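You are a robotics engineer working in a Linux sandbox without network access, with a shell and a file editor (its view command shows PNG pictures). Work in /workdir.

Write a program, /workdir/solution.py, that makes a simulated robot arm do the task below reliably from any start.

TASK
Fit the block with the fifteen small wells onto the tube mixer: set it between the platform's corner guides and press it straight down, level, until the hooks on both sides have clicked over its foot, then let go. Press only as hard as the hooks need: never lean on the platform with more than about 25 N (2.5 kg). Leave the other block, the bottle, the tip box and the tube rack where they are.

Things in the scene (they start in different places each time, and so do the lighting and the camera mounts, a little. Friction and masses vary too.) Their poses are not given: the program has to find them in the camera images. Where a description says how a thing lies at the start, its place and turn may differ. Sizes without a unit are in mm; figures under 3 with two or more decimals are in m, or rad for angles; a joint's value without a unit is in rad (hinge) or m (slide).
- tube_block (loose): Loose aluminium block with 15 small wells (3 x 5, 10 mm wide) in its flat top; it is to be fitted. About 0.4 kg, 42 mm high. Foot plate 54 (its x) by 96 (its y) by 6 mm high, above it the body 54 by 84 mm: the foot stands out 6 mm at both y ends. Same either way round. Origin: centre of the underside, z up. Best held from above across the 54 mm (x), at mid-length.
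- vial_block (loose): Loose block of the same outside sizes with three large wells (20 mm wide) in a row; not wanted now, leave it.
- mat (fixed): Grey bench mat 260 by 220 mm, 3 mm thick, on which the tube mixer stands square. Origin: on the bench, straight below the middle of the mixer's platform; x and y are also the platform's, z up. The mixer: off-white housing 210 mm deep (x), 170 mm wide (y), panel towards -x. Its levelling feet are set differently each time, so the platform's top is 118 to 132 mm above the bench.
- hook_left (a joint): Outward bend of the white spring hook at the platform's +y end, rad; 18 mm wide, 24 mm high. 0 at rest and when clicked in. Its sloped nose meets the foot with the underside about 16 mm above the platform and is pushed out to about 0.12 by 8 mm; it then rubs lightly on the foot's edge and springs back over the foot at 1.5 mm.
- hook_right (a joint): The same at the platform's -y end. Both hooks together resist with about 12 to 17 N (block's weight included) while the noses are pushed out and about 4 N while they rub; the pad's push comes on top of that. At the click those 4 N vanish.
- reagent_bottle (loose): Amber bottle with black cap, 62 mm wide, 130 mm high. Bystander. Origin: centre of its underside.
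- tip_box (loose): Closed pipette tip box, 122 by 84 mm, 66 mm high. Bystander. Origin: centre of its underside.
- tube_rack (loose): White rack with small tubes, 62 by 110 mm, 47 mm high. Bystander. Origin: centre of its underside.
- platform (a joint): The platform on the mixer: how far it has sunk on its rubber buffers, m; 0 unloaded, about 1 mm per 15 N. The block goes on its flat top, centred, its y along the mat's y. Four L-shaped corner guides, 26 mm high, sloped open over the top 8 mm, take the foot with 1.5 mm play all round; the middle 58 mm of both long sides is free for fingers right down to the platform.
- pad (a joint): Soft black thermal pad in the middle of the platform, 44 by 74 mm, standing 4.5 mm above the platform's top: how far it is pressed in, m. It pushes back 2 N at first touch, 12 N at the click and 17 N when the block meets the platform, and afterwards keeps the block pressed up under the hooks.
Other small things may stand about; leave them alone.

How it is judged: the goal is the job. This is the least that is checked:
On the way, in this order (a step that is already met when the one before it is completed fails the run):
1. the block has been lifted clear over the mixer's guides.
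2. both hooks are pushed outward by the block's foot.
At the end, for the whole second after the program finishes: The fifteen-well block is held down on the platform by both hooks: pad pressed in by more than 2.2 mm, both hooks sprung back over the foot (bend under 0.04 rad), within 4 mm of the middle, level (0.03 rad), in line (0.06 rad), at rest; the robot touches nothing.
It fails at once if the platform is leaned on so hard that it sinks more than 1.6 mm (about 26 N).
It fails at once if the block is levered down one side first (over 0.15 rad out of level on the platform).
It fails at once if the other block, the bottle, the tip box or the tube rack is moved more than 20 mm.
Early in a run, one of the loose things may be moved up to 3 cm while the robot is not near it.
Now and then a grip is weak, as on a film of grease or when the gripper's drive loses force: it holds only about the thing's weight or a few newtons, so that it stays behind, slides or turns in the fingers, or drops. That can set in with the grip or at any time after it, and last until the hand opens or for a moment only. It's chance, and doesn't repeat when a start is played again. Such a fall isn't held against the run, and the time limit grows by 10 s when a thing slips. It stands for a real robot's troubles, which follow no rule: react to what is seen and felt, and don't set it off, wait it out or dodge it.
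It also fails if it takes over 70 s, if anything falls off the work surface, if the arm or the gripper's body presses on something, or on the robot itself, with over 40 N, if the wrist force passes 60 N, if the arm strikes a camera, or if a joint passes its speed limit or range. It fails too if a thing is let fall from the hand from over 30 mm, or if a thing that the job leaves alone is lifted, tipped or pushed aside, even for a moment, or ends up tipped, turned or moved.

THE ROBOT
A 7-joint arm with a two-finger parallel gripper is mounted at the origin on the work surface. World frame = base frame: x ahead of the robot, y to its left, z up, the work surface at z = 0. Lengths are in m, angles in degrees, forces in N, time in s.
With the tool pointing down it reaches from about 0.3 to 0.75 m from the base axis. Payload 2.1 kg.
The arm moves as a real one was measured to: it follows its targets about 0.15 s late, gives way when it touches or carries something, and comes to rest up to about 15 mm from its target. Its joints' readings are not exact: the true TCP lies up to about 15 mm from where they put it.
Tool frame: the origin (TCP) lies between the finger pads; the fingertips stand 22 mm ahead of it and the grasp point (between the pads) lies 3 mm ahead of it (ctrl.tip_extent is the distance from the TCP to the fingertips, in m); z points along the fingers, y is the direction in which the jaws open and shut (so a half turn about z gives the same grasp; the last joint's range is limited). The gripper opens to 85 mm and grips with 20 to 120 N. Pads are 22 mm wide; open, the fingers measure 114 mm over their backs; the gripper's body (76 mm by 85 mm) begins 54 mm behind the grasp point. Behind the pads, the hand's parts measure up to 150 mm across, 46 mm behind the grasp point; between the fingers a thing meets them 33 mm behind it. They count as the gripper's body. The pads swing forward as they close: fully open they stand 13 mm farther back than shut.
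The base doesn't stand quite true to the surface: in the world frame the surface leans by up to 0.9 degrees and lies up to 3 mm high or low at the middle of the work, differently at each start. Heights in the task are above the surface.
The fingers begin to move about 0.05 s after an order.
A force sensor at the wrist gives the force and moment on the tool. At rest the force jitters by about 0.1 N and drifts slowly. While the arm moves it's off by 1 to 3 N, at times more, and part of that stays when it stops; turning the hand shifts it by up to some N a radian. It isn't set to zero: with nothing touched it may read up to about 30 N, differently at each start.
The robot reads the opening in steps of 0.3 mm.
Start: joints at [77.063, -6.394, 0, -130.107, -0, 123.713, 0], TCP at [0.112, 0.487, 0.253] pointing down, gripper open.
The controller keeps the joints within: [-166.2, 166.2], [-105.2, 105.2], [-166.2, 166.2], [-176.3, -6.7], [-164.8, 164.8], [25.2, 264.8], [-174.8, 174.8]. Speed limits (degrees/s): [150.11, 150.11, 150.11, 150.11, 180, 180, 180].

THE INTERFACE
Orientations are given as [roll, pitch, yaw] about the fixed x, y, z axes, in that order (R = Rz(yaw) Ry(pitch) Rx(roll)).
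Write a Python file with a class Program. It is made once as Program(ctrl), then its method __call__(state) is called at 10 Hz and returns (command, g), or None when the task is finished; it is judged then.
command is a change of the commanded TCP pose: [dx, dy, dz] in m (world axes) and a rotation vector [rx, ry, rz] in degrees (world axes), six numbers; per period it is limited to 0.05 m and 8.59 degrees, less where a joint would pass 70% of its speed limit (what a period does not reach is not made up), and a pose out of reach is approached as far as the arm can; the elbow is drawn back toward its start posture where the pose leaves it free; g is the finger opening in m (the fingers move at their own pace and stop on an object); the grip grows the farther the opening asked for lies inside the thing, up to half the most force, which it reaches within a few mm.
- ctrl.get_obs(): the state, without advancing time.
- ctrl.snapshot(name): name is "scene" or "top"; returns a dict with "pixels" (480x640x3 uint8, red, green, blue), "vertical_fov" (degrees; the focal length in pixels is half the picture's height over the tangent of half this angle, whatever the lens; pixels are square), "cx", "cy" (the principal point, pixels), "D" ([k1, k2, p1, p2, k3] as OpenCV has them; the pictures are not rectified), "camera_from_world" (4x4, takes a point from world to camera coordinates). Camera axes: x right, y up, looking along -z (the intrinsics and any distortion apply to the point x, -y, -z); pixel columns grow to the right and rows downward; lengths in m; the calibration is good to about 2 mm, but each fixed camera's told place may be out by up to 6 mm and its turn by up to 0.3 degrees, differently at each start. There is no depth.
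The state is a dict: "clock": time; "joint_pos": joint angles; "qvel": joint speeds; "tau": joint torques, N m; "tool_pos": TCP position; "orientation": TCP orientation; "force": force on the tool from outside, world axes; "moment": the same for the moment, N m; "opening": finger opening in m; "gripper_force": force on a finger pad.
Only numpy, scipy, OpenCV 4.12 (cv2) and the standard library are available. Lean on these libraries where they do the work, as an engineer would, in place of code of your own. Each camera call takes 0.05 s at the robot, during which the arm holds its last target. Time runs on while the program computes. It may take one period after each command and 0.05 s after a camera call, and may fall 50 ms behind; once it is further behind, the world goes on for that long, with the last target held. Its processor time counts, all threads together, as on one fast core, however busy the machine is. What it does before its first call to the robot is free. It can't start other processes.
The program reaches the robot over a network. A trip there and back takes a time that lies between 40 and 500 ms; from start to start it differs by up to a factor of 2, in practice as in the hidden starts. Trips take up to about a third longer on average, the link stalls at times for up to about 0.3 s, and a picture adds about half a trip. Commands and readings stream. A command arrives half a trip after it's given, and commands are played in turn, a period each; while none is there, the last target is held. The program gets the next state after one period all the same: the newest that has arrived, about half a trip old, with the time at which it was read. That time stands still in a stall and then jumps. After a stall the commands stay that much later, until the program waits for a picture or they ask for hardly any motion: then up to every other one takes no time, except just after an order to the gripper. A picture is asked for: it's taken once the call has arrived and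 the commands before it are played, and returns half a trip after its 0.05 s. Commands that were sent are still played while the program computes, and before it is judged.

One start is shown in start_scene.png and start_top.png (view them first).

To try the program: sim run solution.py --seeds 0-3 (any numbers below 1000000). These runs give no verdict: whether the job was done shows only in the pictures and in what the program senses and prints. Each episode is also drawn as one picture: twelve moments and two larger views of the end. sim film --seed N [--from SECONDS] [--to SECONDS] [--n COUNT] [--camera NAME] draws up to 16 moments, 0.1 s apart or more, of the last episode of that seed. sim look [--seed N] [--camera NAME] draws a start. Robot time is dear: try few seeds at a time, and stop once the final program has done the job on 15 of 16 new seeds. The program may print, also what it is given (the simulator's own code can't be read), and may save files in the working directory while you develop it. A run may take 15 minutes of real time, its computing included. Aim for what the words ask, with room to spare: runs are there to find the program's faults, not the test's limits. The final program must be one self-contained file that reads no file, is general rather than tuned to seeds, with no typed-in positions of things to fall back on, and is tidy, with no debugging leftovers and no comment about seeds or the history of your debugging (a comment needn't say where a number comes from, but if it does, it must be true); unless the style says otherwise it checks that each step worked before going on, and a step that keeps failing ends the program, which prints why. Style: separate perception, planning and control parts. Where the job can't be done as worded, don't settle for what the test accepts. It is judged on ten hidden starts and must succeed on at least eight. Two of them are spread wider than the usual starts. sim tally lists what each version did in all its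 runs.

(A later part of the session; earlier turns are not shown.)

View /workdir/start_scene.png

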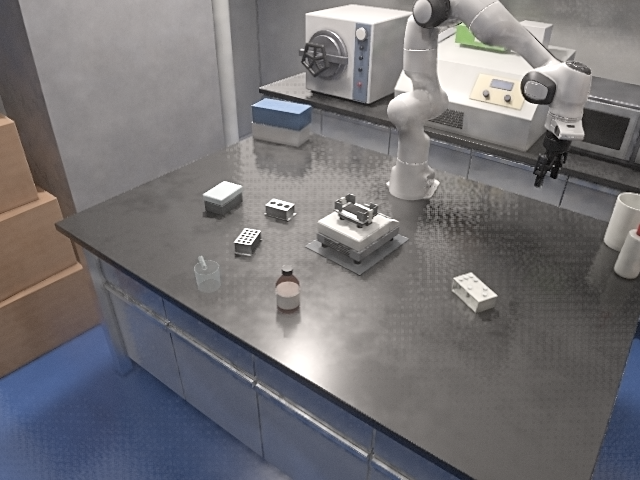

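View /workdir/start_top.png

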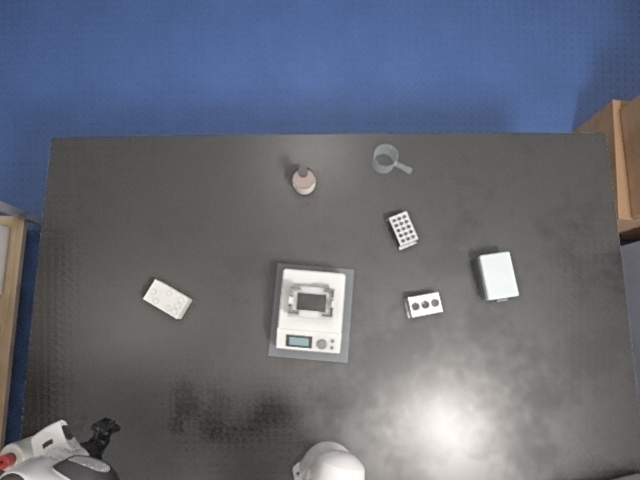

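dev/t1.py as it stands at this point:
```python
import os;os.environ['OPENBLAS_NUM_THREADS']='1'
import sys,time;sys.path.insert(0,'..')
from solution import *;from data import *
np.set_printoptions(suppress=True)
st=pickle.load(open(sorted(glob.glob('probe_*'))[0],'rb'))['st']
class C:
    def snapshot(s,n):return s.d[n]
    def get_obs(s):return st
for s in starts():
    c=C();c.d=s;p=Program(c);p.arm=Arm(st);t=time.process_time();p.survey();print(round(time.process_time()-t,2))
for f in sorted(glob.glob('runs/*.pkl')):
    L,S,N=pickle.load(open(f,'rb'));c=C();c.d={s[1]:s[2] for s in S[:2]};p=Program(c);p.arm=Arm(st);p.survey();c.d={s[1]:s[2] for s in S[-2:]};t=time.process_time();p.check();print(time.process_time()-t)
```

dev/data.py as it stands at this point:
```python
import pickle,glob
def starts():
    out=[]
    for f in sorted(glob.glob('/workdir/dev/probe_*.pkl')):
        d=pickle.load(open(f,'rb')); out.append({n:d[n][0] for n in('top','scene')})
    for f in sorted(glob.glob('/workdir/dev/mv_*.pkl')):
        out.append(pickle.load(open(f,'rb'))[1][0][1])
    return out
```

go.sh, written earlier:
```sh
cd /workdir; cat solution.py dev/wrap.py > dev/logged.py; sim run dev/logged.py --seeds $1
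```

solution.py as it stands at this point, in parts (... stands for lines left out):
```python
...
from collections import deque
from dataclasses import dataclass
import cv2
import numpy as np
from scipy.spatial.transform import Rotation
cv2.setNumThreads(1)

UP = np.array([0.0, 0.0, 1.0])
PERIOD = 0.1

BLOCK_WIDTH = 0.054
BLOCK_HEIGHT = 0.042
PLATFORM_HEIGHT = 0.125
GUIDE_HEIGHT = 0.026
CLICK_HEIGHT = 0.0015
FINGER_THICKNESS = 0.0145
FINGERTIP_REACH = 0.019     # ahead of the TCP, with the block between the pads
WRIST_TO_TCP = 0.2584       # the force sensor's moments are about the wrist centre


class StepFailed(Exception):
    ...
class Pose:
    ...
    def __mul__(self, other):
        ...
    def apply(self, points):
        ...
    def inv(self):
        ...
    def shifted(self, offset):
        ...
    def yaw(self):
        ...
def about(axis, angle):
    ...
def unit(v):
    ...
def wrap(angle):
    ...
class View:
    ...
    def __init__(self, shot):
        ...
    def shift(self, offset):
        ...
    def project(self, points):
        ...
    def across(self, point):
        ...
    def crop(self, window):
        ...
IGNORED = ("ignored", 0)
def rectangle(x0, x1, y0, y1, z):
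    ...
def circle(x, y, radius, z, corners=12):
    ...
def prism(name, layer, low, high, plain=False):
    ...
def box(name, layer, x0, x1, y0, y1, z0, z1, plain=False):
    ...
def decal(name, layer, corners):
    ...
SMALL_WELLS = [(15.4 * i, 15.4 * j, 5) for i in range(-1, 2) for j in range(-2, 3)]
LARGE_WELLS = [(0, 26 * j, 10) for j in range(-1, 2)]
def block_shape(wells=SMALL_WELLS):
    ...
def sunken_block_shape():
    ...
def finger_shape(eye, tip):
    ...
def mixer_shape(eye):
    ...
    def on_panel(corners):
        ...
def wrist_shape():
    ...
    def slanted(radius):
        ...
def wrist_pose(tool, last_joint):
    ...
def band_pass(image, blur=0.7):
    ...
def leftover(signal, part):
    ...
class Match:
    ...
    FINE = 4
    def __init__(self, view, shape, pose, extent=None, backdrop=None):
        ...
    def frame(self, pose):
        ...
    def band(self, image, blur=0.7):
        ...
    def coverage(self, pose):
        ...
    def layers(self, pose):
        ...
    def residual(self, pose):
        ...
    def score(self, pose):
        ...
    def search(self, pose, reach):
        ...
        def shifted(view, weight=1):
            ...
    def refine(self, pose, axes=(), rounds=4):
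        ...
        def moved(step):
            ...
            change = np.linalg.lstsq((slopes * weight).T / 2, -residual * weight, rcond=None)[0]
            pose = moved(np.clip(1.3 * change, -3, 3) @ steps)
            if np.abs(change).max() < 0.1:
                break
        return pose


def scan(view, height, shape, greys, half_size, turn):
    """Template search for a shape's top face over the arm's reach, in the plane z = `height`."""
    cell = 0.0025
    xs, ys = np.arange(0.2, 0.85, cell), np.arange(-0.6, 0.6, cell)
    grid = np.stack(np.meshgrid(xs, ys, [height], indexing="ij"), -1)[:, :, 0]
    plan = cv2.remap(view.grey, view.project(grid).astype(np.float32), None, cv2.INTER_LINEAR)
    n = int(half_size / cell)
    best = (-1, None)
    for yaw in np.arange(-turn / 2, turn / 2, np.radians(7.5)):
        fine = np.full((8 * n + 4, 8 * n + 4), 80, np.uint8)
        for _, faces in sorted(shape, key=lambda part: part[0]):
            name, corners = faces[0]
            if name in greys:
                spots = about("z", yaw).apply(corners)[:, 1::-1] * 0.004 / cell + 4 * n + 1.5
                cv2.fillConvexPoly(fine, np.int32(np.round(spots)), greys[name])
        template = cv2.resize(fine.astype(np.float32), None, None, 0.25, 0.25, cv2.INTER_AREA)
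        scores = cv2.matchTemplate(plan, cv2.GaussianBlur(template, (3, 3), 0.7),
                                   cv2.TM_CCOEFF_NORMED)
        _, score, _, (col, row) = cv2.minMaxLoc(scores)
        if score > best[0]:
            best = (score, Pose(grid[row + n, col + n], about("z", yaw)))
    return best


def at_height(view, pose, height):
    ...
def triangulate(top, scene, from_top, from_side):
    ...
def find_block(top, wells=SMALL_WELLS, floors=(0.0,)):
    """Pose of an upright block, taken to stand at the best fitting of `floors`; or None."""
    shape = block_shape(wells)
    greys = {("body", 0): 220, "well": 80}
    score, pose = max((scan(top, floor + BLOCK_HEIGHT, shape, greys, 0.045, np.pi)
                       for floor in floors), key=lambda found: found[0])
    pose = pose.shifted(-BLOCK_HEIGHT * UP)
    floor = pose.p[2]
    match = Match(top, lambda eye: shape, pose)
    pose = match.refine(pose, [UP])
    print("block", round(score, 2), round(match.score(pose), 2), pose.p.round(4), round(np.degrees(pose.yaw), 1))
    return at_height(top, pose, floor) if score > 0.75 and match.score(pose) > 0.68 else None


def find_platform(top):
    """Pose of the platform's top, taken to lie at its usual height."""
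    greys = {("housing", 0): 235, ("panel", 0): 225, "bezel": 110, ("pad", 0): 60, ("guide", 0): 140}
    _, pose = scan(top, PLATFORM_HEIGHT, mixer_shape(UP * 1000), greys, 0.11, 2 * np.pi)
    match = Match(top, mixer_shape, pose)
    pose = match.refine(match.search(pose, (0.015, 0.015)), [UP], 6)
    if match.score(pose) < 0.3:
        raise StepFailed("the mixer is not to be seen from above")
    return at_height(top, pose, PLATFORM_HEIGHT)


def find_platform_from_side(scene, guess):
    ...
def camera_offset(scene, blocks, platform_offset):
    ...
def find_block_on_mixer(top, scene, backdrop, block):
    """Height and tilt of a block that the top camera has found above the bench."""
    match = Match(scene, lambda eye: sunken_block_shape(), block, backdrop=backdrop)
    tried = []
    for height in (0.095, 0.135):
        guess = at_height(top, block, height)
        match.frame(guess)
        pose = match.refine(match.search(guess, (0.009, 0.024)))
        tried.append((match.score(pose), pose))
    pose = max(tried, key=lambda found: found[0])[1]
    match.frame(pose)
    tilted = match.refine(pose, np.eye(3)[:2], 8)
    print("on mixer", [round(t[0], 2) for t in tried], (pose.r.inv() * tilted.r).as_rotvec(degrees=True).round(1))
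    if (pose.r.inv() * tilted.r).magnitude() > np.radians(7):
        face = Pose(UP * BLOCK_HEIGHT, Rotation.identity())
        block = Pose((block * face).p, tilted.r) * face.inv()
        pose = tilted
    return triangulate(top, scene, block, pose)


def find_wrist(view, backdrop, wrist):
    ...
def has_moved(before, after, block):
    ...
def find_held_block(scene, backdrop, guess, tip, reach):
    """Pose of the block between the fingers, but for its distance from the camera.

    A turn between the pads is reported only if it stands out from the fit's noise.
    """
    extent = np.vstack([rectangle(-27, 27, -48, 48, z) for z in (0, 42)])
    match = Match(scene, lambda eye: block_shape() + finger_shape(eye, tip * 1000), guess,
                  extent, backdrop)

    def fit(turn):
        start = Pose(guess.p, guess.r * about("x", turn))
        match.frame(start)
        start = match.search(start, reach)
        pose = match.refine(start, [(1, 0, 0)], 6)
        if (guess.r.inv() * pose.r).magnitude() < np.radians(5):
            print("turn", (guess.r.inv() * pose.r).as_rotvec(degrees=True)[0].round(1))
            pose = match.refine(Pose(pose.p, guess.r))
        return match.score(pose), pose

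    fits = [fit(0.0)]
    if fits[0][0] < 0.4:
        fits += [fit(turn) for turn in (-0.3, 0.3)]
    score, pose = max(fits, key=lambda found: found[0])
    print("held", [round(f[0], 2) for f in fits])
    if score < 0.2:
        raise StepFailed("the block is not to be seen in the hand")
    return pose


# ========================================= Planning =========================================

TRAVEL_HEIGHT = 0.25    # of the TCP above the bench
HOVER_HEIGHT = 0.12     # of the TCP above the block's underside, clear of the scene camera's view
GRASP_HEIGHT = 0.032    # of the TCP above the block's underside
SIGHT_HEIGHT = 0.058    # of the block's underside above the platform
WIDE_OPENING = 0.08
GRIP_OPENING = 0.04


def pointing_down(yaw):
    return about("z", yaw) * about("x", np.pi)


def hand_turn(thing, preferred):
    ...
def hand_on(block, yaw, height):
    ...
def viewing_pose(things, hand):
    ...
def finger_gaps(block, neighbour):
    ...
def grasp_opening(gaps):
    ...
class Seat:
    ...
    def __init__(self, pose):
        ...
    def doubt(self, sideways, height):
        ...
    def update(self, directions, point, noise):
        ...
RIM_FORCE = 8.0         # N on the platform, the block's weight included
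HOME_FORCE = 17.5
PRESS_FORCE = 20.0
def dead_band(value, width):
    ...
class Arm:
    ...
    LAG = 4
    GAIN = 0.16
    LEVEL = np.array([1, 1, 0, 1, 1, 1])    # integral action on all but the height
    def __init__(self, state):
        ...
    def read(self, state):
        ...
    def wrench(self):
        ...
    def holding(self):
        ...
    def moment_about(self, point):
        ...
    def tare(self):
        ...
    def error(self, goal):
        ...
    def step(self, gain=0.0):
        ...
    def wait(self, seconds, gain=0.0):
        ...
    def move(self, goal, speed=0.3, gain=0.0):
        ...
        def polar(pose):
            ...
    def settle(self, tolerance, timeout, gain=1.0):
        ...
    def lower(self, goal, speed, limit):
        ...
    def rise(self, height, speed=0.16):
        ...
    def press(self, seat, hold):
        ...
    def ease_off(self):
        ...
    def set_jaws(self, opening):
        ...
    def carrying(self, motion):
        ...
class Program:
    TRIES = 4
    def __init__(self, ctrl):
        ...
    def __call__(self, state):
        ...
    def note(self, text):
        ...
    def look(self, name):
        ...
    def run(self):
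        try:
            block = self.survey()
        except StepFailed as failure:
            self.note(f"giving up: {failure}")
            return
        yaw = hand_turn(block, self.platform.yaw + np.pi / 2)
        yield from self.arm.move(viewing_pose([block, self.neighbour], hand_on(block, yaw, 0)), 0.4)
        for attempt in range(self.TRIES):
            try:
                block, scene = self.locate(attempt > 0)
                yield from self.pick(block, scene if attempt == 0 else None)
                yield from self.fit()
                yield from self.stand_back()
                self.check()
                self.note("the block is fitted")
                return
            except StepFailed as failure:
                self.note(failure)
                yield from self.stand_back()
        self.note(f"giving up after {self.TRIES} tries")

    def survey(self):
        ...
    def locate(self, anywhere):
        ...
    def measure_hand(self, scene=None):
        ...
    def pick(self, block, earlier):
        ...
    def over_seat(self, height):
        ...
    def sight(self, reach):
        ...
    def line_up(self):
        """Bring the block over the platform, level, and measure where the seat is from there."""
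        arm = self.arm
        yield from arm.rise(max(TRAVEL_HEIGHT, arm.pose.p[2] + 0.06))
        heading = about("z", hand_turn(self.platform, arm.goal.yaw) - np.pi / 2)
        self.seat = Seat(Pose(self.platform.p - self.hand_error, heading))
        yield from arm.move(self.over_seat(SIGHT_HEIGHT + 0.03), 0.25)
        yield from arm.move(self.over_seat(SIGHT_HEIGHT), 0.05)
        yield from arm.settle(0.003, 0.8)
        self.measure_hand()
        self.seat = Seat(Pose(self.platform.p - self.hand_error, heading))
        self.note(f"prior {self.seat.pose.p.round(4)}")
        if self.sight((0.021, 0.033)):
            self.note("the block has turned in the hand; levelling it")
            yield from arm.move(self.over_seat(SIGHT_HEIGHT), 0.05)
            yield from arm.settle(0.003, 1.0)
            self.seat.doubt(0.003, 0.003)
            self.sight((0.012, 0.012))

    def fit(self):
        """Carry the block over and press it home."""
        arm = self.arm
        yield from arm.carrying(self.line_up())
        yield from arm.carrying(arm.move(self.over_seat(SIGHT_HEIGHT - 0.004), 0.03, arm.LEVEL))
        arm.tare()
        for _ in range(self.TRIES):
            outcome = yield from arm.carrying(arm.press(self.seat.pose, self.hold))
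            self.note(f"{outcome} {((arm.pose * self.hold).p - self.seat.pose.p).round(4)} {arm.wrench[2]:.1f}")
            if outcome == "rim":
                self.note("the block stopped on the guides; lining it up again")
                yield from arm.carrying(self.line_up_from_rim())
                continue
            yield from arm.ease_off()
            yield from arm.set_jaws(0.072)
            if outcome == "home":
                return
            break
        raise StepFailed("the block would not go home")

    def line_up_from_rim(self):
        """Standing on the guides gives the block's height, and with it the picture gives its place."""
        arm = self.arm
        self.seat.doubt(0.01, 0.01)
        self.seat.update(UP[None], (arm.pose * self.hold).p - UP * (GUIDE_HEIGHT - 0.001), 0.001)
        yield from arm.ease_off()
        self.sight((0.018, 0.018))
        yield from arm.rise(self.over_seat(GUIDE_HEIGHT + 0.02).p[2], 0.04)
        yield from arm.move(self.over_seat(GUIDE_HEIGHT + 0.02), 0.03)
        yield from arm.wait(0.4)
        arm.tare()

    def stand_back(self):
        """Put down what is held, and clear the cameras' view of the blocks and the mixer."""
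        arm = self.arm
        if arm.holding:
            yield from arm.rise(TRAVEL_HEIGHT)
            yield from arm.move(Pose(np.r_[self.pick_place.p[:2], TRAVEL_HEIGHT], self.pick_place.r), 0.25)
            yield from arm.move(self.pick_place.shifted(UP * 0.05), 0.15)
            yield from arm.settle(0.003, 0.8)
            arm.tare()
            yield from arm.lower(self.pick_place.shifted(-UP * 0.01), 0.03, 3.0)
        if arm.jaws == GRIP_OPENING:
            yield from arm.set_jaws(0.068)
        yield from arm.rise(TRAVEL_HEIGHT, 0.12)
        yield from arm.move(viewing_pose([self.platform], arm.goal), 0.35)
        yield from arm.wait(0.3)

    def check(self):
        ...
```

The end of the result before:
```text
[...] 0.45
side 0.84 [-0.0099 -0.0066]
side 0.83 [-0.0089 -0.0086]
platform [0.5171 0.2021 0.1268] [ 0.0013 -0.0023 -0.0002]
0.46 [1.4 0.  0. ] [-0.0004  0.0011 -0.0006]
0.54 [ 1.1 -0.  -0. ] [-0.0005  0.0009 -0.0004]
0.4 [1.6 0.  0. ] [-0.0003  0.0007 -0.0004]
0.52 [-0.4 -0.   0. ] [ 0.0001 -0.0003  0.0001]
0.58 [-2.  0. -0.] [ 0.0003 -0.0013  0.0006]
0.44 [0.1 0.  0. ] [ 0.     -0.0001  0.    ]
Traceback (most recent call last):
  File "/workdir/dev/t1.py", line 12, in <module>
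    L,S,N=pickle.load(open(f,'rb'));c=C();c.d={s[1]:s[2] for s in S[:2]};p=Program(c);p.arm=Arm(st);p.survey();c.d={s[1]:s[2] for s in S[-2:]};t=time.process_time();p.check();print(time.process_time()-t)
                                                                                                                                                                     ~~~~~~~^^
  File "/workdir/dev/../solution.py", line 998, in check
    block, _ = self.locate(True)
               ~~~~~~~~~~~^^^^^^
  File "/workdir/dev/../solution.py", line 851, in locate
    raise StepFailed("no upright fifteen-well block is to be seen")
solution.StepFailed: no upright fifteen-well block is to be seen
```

```bash
cd /workdir/dev; wc ../solution.py; grep -c "^$" ../solution.py; grep -n "^def \|^class " ../solution.py | awk -F'[ (]' '{print $2}' | sort | uniq -d; python3 t1.py 2>&1| tail -12 | head -3; python3 - <<'E'
import pickle,glob,cv2,numpy as np
r=[]
for f in sorted(glob.glob('runs/*')):
    L,S,N=pickle.load(open(f,'rb'))
    r.append(np.hstack([cv2.resize(S[-2][2]['pixels'][220:320,190:330],None,fx=6,fy=6,interpolation=2),cv2.resize(S[-1][2]['pixels'][180:280,310:450],None,fx=6,fy=6,interpolation=2)]))
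cv2.imwrite('a.png',np.vstack(r)[...,::-1])
E
```

View /workdir/dev/a.png

```text
 1002  5332 45192 ../solution.py
172
platform [0.5171 0.2021 0.1268] [ 0.0013 -0.0023 -0.0002]
block 0.73 0.73 [0.5039 0.4602 0.1252] -4.5
Traceback (most recent call last):
```

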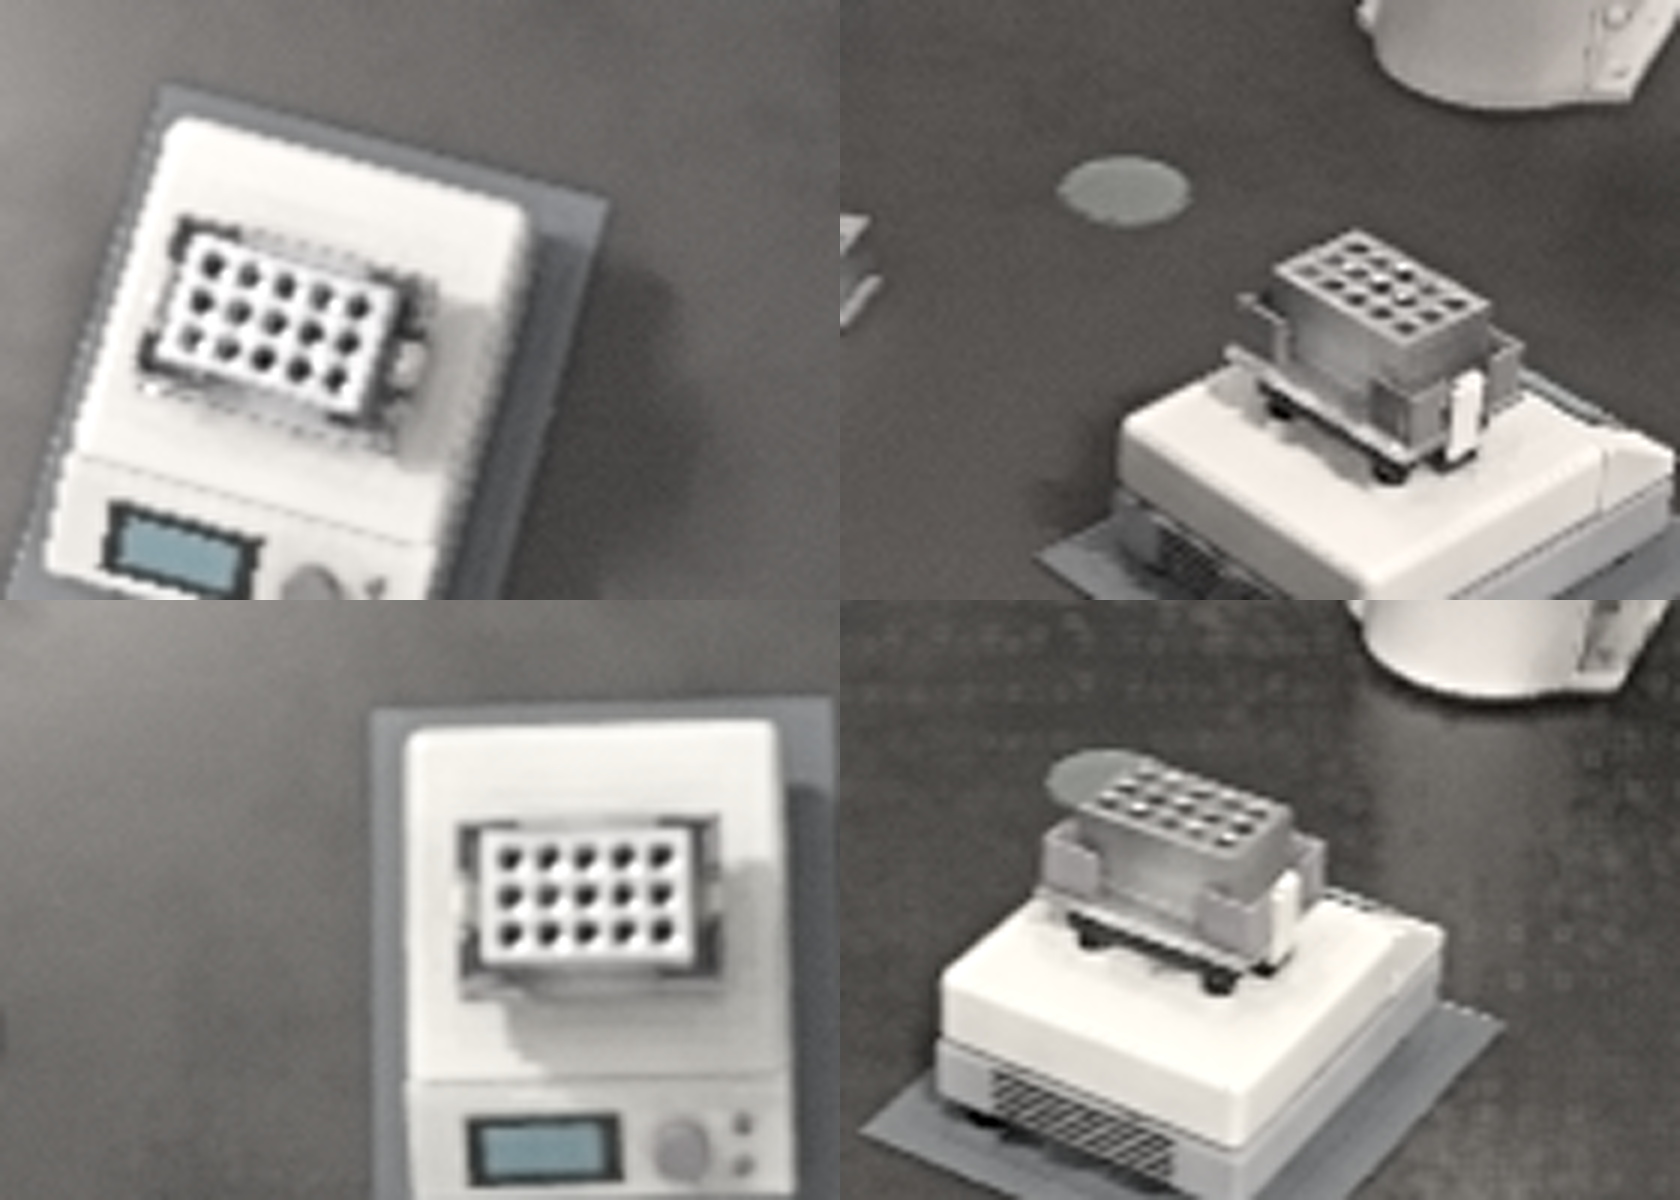

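```bash
cd /workdir; cat > dev/ed.py <<'E'
s=open('/workdir/solution.py').read()
def rep(a,b,new):
    global s
    i=s.index(a);j=s.index(b,i) if b else len(s);s=s[:i]+new+s[j:]
def sub(a,b):
    global s
    assert a in s,a
    s=s.replace(a,b)
def save(): open('/workdir/solution.py','w').write(s)
E
cd dev; python3 - <<'E'
from ed import *
sub("def scan(view, height, shape, greys, half_size, turn):","def scan(view, height, shape, greys, half_size, turn, sift):")
sub('''in the plane z = `height`."""''','''in the plane z = `height`.

    `sift` filters both the picture and the template. Returns the correlation and the pose.
    """''')
sub("    n = int(half_size / cell)\n","    plan = sift(plan)\n    n = int(half_size / cell)\n")
sub("np.radians(7.5)","np.radians(6)")
sub('''cv2.GaussianBlur(template, (3, 3), 0.7),
                                   cv2.TM_CCOEFF_NORMED)''','''sift(template), cv2.TM_CCOEFF_NORMED)''')
sub("0.045, np.pi)","0.045, np.pi, band_pass)")
sub("    _, pose = scan(top, PLATFORM_HEIGHT, mixer_shape(UP * 1000), greys, 0.11, 2 * np.pi)","    _, pose = scan(top, PLATFORM_HEIGHT, mixer_shape(UP * 1000), greys, 0.11, 2 * np.pi,\n                   lambda image: cv2.blur(image, (3, 3)))")
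sub("score > 0.75 and match.score(pose) > 0.68","score > 0.55 and match.score(pose) > 0.4")
sub("                yield from self.fit()","                yield from self.fit(block)")
rep("    def fit(self):","    def line_up_from_rim",'''    def fit(self, block):
        """Press home the block, which was gripped at `block`, carrying it over first if need be."""
        arm = self.arm
        offset = self.platform.inv().apply(block.p)
        if np.hypot(*offset[:2]) < 0.004 and offset[2] < 0.02:
            self.seat = Seat((arm.pose * self.hold).shifted(-UP * offset[2]))
            arm.zero[2] -= BLOCK_WEIGHT
        else:
            yield from arm.carrying(self.line_up())
            arm.tare()
        for _ in range(self.TRIES):
            outcome = yield from arm.carrying(arm.press(self.seat.pose, self.hold))
            self.note(f"{outcome} {((arm.pose * self.hold).p - self.seat.pose.p).round(4)} {arm.wrench[2]:.1f}")
            if outcome != "rim":
                break
            self.note("the block stopped on the guides; lining it up again")
            yield from arm.carrying(self.line_up_from_rim())
        else:
            raise StepFailed("the block would not go between the guides")
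        yield from arm.ease_off()
        yield from arm.set_jaws(RELEASE_OPENING)
        if outcome != "home":
            raise StepFailed(f"the press did not finish: the block {outcome}")

''')
sub("            self.sight((0.012, 0.012))\n","            self.sight((0.012, 0.012))\n        yield from arm.move(self.over_seat(SIGHT_HEIGHT - 0.006), 0.03)\n")
sub("set_jaws(0.068)","set_jaws(RELEASE_OPENING)")
sub("GRIP_OPENING = 0.04\n","RELEASE_OPENING = 0.07\nGRIP_OPENING = 0.04\n")
sub("PLATFORM_HEIGHT = 0.125\n","BLOCK_WEIGHT = 3.9\nPLATFORM_HEIGHT = 0.125\n")
save()
E
python3 t1.py | grep -v "^side\|^0\.\|^plat" ; python3 - <<'E'
import sys;sys.path.insert(0,'..')
from solution import *;from data import *
print('negatives')
for s in starts():
    v=View(s['top']);import io,contextlib
    with contextlib.redirect_stdout(io.StringIO()): b=find_block(v)
    u=v.project(b.p+UP*.042).astype(int);v.grey[u[1]-22:u[1]+22,u[0]-22:u[0]+22]=v.grey[u[1]-30,u[0]]
    find_block(v,floors=(0,.125))
E
```

```text
block 0.84 0.94 [ 0.522  -0.2191 -0.0002] -21.8
block 0.85 0.95 [ 0.6227 -0.1821 -0.    ] 7.6
block 0.79 0.92 [ 0.6531 -0.3005  0.0002] -37.0
block 0.79 0.94 [ 0.4937 -0.1917 -0.    ] -26.9
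block 0.85 0.93 [ 0.5503 -0.1929  0.0001] -91.1
block 0.86 0.94 [ 0.4356 -0.1699  0.    ] 0.0
block 0.84 0.94 [ 0.5935 -0.1451  0.0002] 10.3
block 0.86 0.94 [ 0.4499 -0.2195 -0.0001] 4.1
block 0.88 0.93 [ 0.4706 -0.2097  0.    ] -12.6
block 0.82 0.93 [ 0.6157 -0.2125  0.0002] 3.1
block 0.84 0.84 [ 0.5722 -0.2022 -0.0001] 65.3
block 0.79 0.82 [ 0.5366 -0.3019  0.0001] -25.8
block 0.79 0.91 [ 0.6817 -0.2391 -0.0004] -6.6
block 0.86 0.93 [ 0.4217 -0.2196 -0.0001] 18.0
block 0.73 0.92 [ 0.6032 -0.1889 -0.0001] -58.0
block 0.82 0.91 [ 0.4249 -0.2258  0.0002] 2.2
block 0.79 0.95 [ 0.4539 -0.1543 -0.0001] -9.7
block 0.86 0.93 [ 0.6302 -0.1778  0.0001] 24.5
block 0.82 0.91 [ 0.454  -0.2756  0.0001] 54.0
block 0.79 0.88 [ 0.5908 -0.2531  0.0003] 8.0
block 0.76 0.92 [ 0.4039 -0.2488 -0.0003] 84.0
block 0.86 0.9 [ 0.6125 -0.2244 -0.0001] 11.6
block 0.79 0.91 [ 0.4923 -0.2567 -0.0002] -86.1
block 0.8 0.93 [ 0.6263 -0.2134 -0.    ] 2.8
block 0.86 0.96 [ 0.395  -0.1831  0.0001] 74.6
block 0.86 0.88 [ 0.6158 -0.156   0.0003] 18.8
block 0.89 0.93 [ 0.5567 -0.2294 -0.0002] 67.1
block 0.82 0.9 [ 0.6723 -0.147  -0.0001] 1.2
block 0.84 0.94 [ 0.5307 -0.0666  0.    ] 69.8
block 0.87 0.91 [ 0.6485 -0.1711  0.0004] 30.7
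block 0.86 0.95 [ 0.3982 -0.2127  0.    ] 63.9
block 0.82 0.92 [ 0.5865 -0.1692  0.0001] -34.8
block 0.86 0.87 [ 0.6353 -0.1625  0.0001] -67.9
block 0.84 0.93 [ 0.4803 -0.1871 -0.    ] 15.3
block 0.84 0.92 [ 0.6244 -0.199  -0.0003] 1.0
block 0.86 0.95 [ 0.4682 -0.2506  0.0002] 25.8
block 0.86 0.87 [ 0.6353 -0.1625  0.0001] -67.9
block 0.84 0.93 [ 0.4803 -0.1871 -0.    ] 15.3
block 0.79 0.76 [0.5166 0.2023 0.1249] -14.8
on mixer [np.float64(0.36), np.float64(0.77)] [ 0.9  0.2 -0. ]
check [-0.0007 -0.0004  0.001 ]
block 0.84 0.92 [ 0.6244 -0.199  -0.0003] 1.0
block 0.86 0.95 [ 0.4682 -0.2506  0.0002] 25.8
block 0.79 0.78 [0.5072 0.0965 0.1249] 2.4
on mixer [np.float64(0.82), np.float64(0.81)] [-0.3  0.9  0. ]
check [-0.0005  0.0004  0.0007]
negatives
block 0.43 0.8 [0.4798 0.4427 0.1251] -6.3
block 0.43 0.56 [0.437  0.4725 0.125 ] -5.2
block 0.42 0.35 [ 0.5145 -0.4657  0.1252] -72.1
block 0.47 0.88 [0.4932 0.4261 0.1245] -2.2
block 0.42 0.9 [0.4586 0.4244 0.1249] 6.4
block 0.47 0.75 [0.4921 0.4343 0.1256] -23.3
block 0.39 0.52 [ 6.224e-01 -4.858e-01  3.000e-04] 27.0
block 0.42 0.65 [ 5.683e-01 -5.545e-01 -1.000e-04] -20.7
block 0.46 0.51 [0.4488 0.3992 0.1247] -8.0
block 0.39 0.55 [0.4867 0.2348 0.1256] -14.8
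block 0.42 0.76 [0.4764 0.4621 0.125 ] 13.2
block 0.42 0.47 [0.535  0.4047 0.1249] 23.4
block 0.45 0.83 [0.4752 0.3892 0.125 ] -3.8
block 0.43 0.83 [0.4384 0.4326 0.125 ] -25.8
block 0.44 0.52 [ 5.767e-01 -5.275e-01  3.000e-04] -25.8
block 0.46 0.61 [0.4943 0.4158 0.1254] 0.7
block 0.45 0.61 [0.5023 0.4428 0.1254] -4.2
block 0.45 0.48 [0.464  0.4071 0.1248] -22.1
```

```bash
cd /workdir/dev; python3 - <<'E'
from ed import *
sub("score > 0.55 and match.score(pose) > 0.4","score > 0.58")
sub("[round(t[0], 2) for t in tried]","np.round([t[0] for t in tried], 2)")
sub("[round(f[0], 2) for f in fits]","np.round([f[0] for f in fits], 2)")
save()
E
mkdir -p old; mv runs/* old/; sed -i '1s/^/np.set_printoptions(suppress=True)/' wrap.py; bash go.sh 4-7 | grep -v "^    block\|^    side\|drawn"
```

```text
seed 4: ran (40.1 s, 1.68 s of it while the program computed)
  peaks (forces smoothed over 0.04 s; joint_speed as a share of its limit): {'wrist_N': 15.11, 'joint_speed': 0.52}
  printed:
    platform [0.5849 0.0675 0.128 ] [-0.0009  0.0013  0.    ]
    like 0.4 0.82
      6.9 s: a block has been moved
    cap 0.61 [-0.0001  0.0043]
    cap 0.6 [-0.0012 -0.0022]
     15.2 s: hand [-0.0047  0.0003  0.0015] 0.07535004158196272
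     21.0 s: gripped
    cap 0.67 [ 0.0002 -0.0036]
     26.2 s: prior [0.5861 0.0671 0.1256]
    turn -0.1
    held [0.41]
     26.6 s: sight [ 0.008  -0.0019] [0.5905 0.061  0.1237]
     33.5 s: home [0.003  0.0013 0.0029] 17.8
    on mixer [0.23 0.83] [-0.4  0.5 -0. ]
    check [-0.0003 -0.0003  0.0026]
     38.4 s: the block is fitted
    /workdir/dev/runs/215920579.pkl
seed 5: ran (38.06 s, 1.56 s of it while the program computed)
  peaks (forces smoothed over 0.04 s; joint_speed as a share of its limit): {'wrist_N': 15.08, 'joint_speed': 0.3}
  printed:
    platform [0.5346 0.0891 0.1261] [-0.0014  0.002   0.0002]
    like -0.12 0.77
      6.2 s: a block has been moved
    cap 0.69 [-0.0006  0.0006]
    cap 0.76 [ 0.0028 -0.0078]
     14.2 s: hand [-0.0019  0.0024  0.0081] 0.08
     19.0 s: gripped
    cap 0.52 [ 0.0014 -0.0017]
     23.7 s: prior [0.5349 0.0881 0.1178]
    turn 2.3
    held [0.54]
     24.1 s: sight [0.0097 0.0015] [0.5381 0.0792 0.1174]
     31.8 s: home [0.0007 0.0008 0.0004] 18.0
    on mixer [0.44 0.63] [1.  0.6 0. ]
    check [-0.0009 -0.0007  0.002 ]
     36.4 s: the block is fitted
    /workdir/dev/runs/215918757.pkl
seed 6: ran (39.06 s, 1.53 s of it while the program computed)
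  peaks (forces smoothed over 0.04 s; joint_speed as a share of its limit): {'wrist_N': 15.48, 'joint_speed': 0.48}
  printed:
    platform [0.4982 0.2068 0.1283] [-0.0002  0.0004  0.    ]
    like -0.18 0.88
      6.8 s: a block has been moved
    cap 0.77 [0.0001 0.    ]
    cap 0.6 [-0.0008 -0.0045]
     15.5 s: hand [-0.0011  0.0007  0.0047] 0.08
     20.1 s: gripped
    cap 0.63 [0.     0.0001]
     25.4 s: prior [0.4994 0.2062 0.1237]
    turn -0.7
    held [0.55]
     25.8 s: sight [ 0.003  -0.0041] [0.5028 0.2052 0.1205]
     32.9 s: home [0.0032 0.0019 0.0023] 18.8
    on mixer [0.32 0.84] [-0.2  0.6 -0. ]
    check [-0.0007 -0.0014  0.0022]
     37.4 s: the block is fitted
    /workdir/dev/runs/215918768.pkl
seed 7: ran (38.07 s, 1.89 s of it while the program computed)
  peaks (forces smoothed over 0.04 s; joint_speed as a share of its limit): {'wrist_N': 13.75, 'joint_speed': 0.47}
  printed:
    platform [0.5594 0.1825 0.1215] [-0.0001  0.0001  0.    ]
    like -0.12 0.78
      6.4 s: a block has been moved
    cap 0.75 [0.0016 0.0008]
    cap 0.77 [-0.     -0.0068]
     14.3 s: hand [-0.0016  0.0002  0.0076] 0.08
     18.4 s: gripped
    cap 0.6 [0.0009 0.0023]
     23.8 s: prior [0.563  0.1834 0.1148]
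    turn 0.1
    held [0.36 0.33 0.24]
     24.2 s: sight [0.005  0.0007] [0.5644 0.1788 0.1146]
     31.9 s: home [0.0015 0.0025 0.001 ] 17.7
    on mixer [0.82 0.83] [ 0.5  1.1 -0. ]
    check [-0.0009 -0.001   0.0012]
     36.4 s: the block is fitted
    /workdir/dev/runs/215918718.pkl
4 run
```

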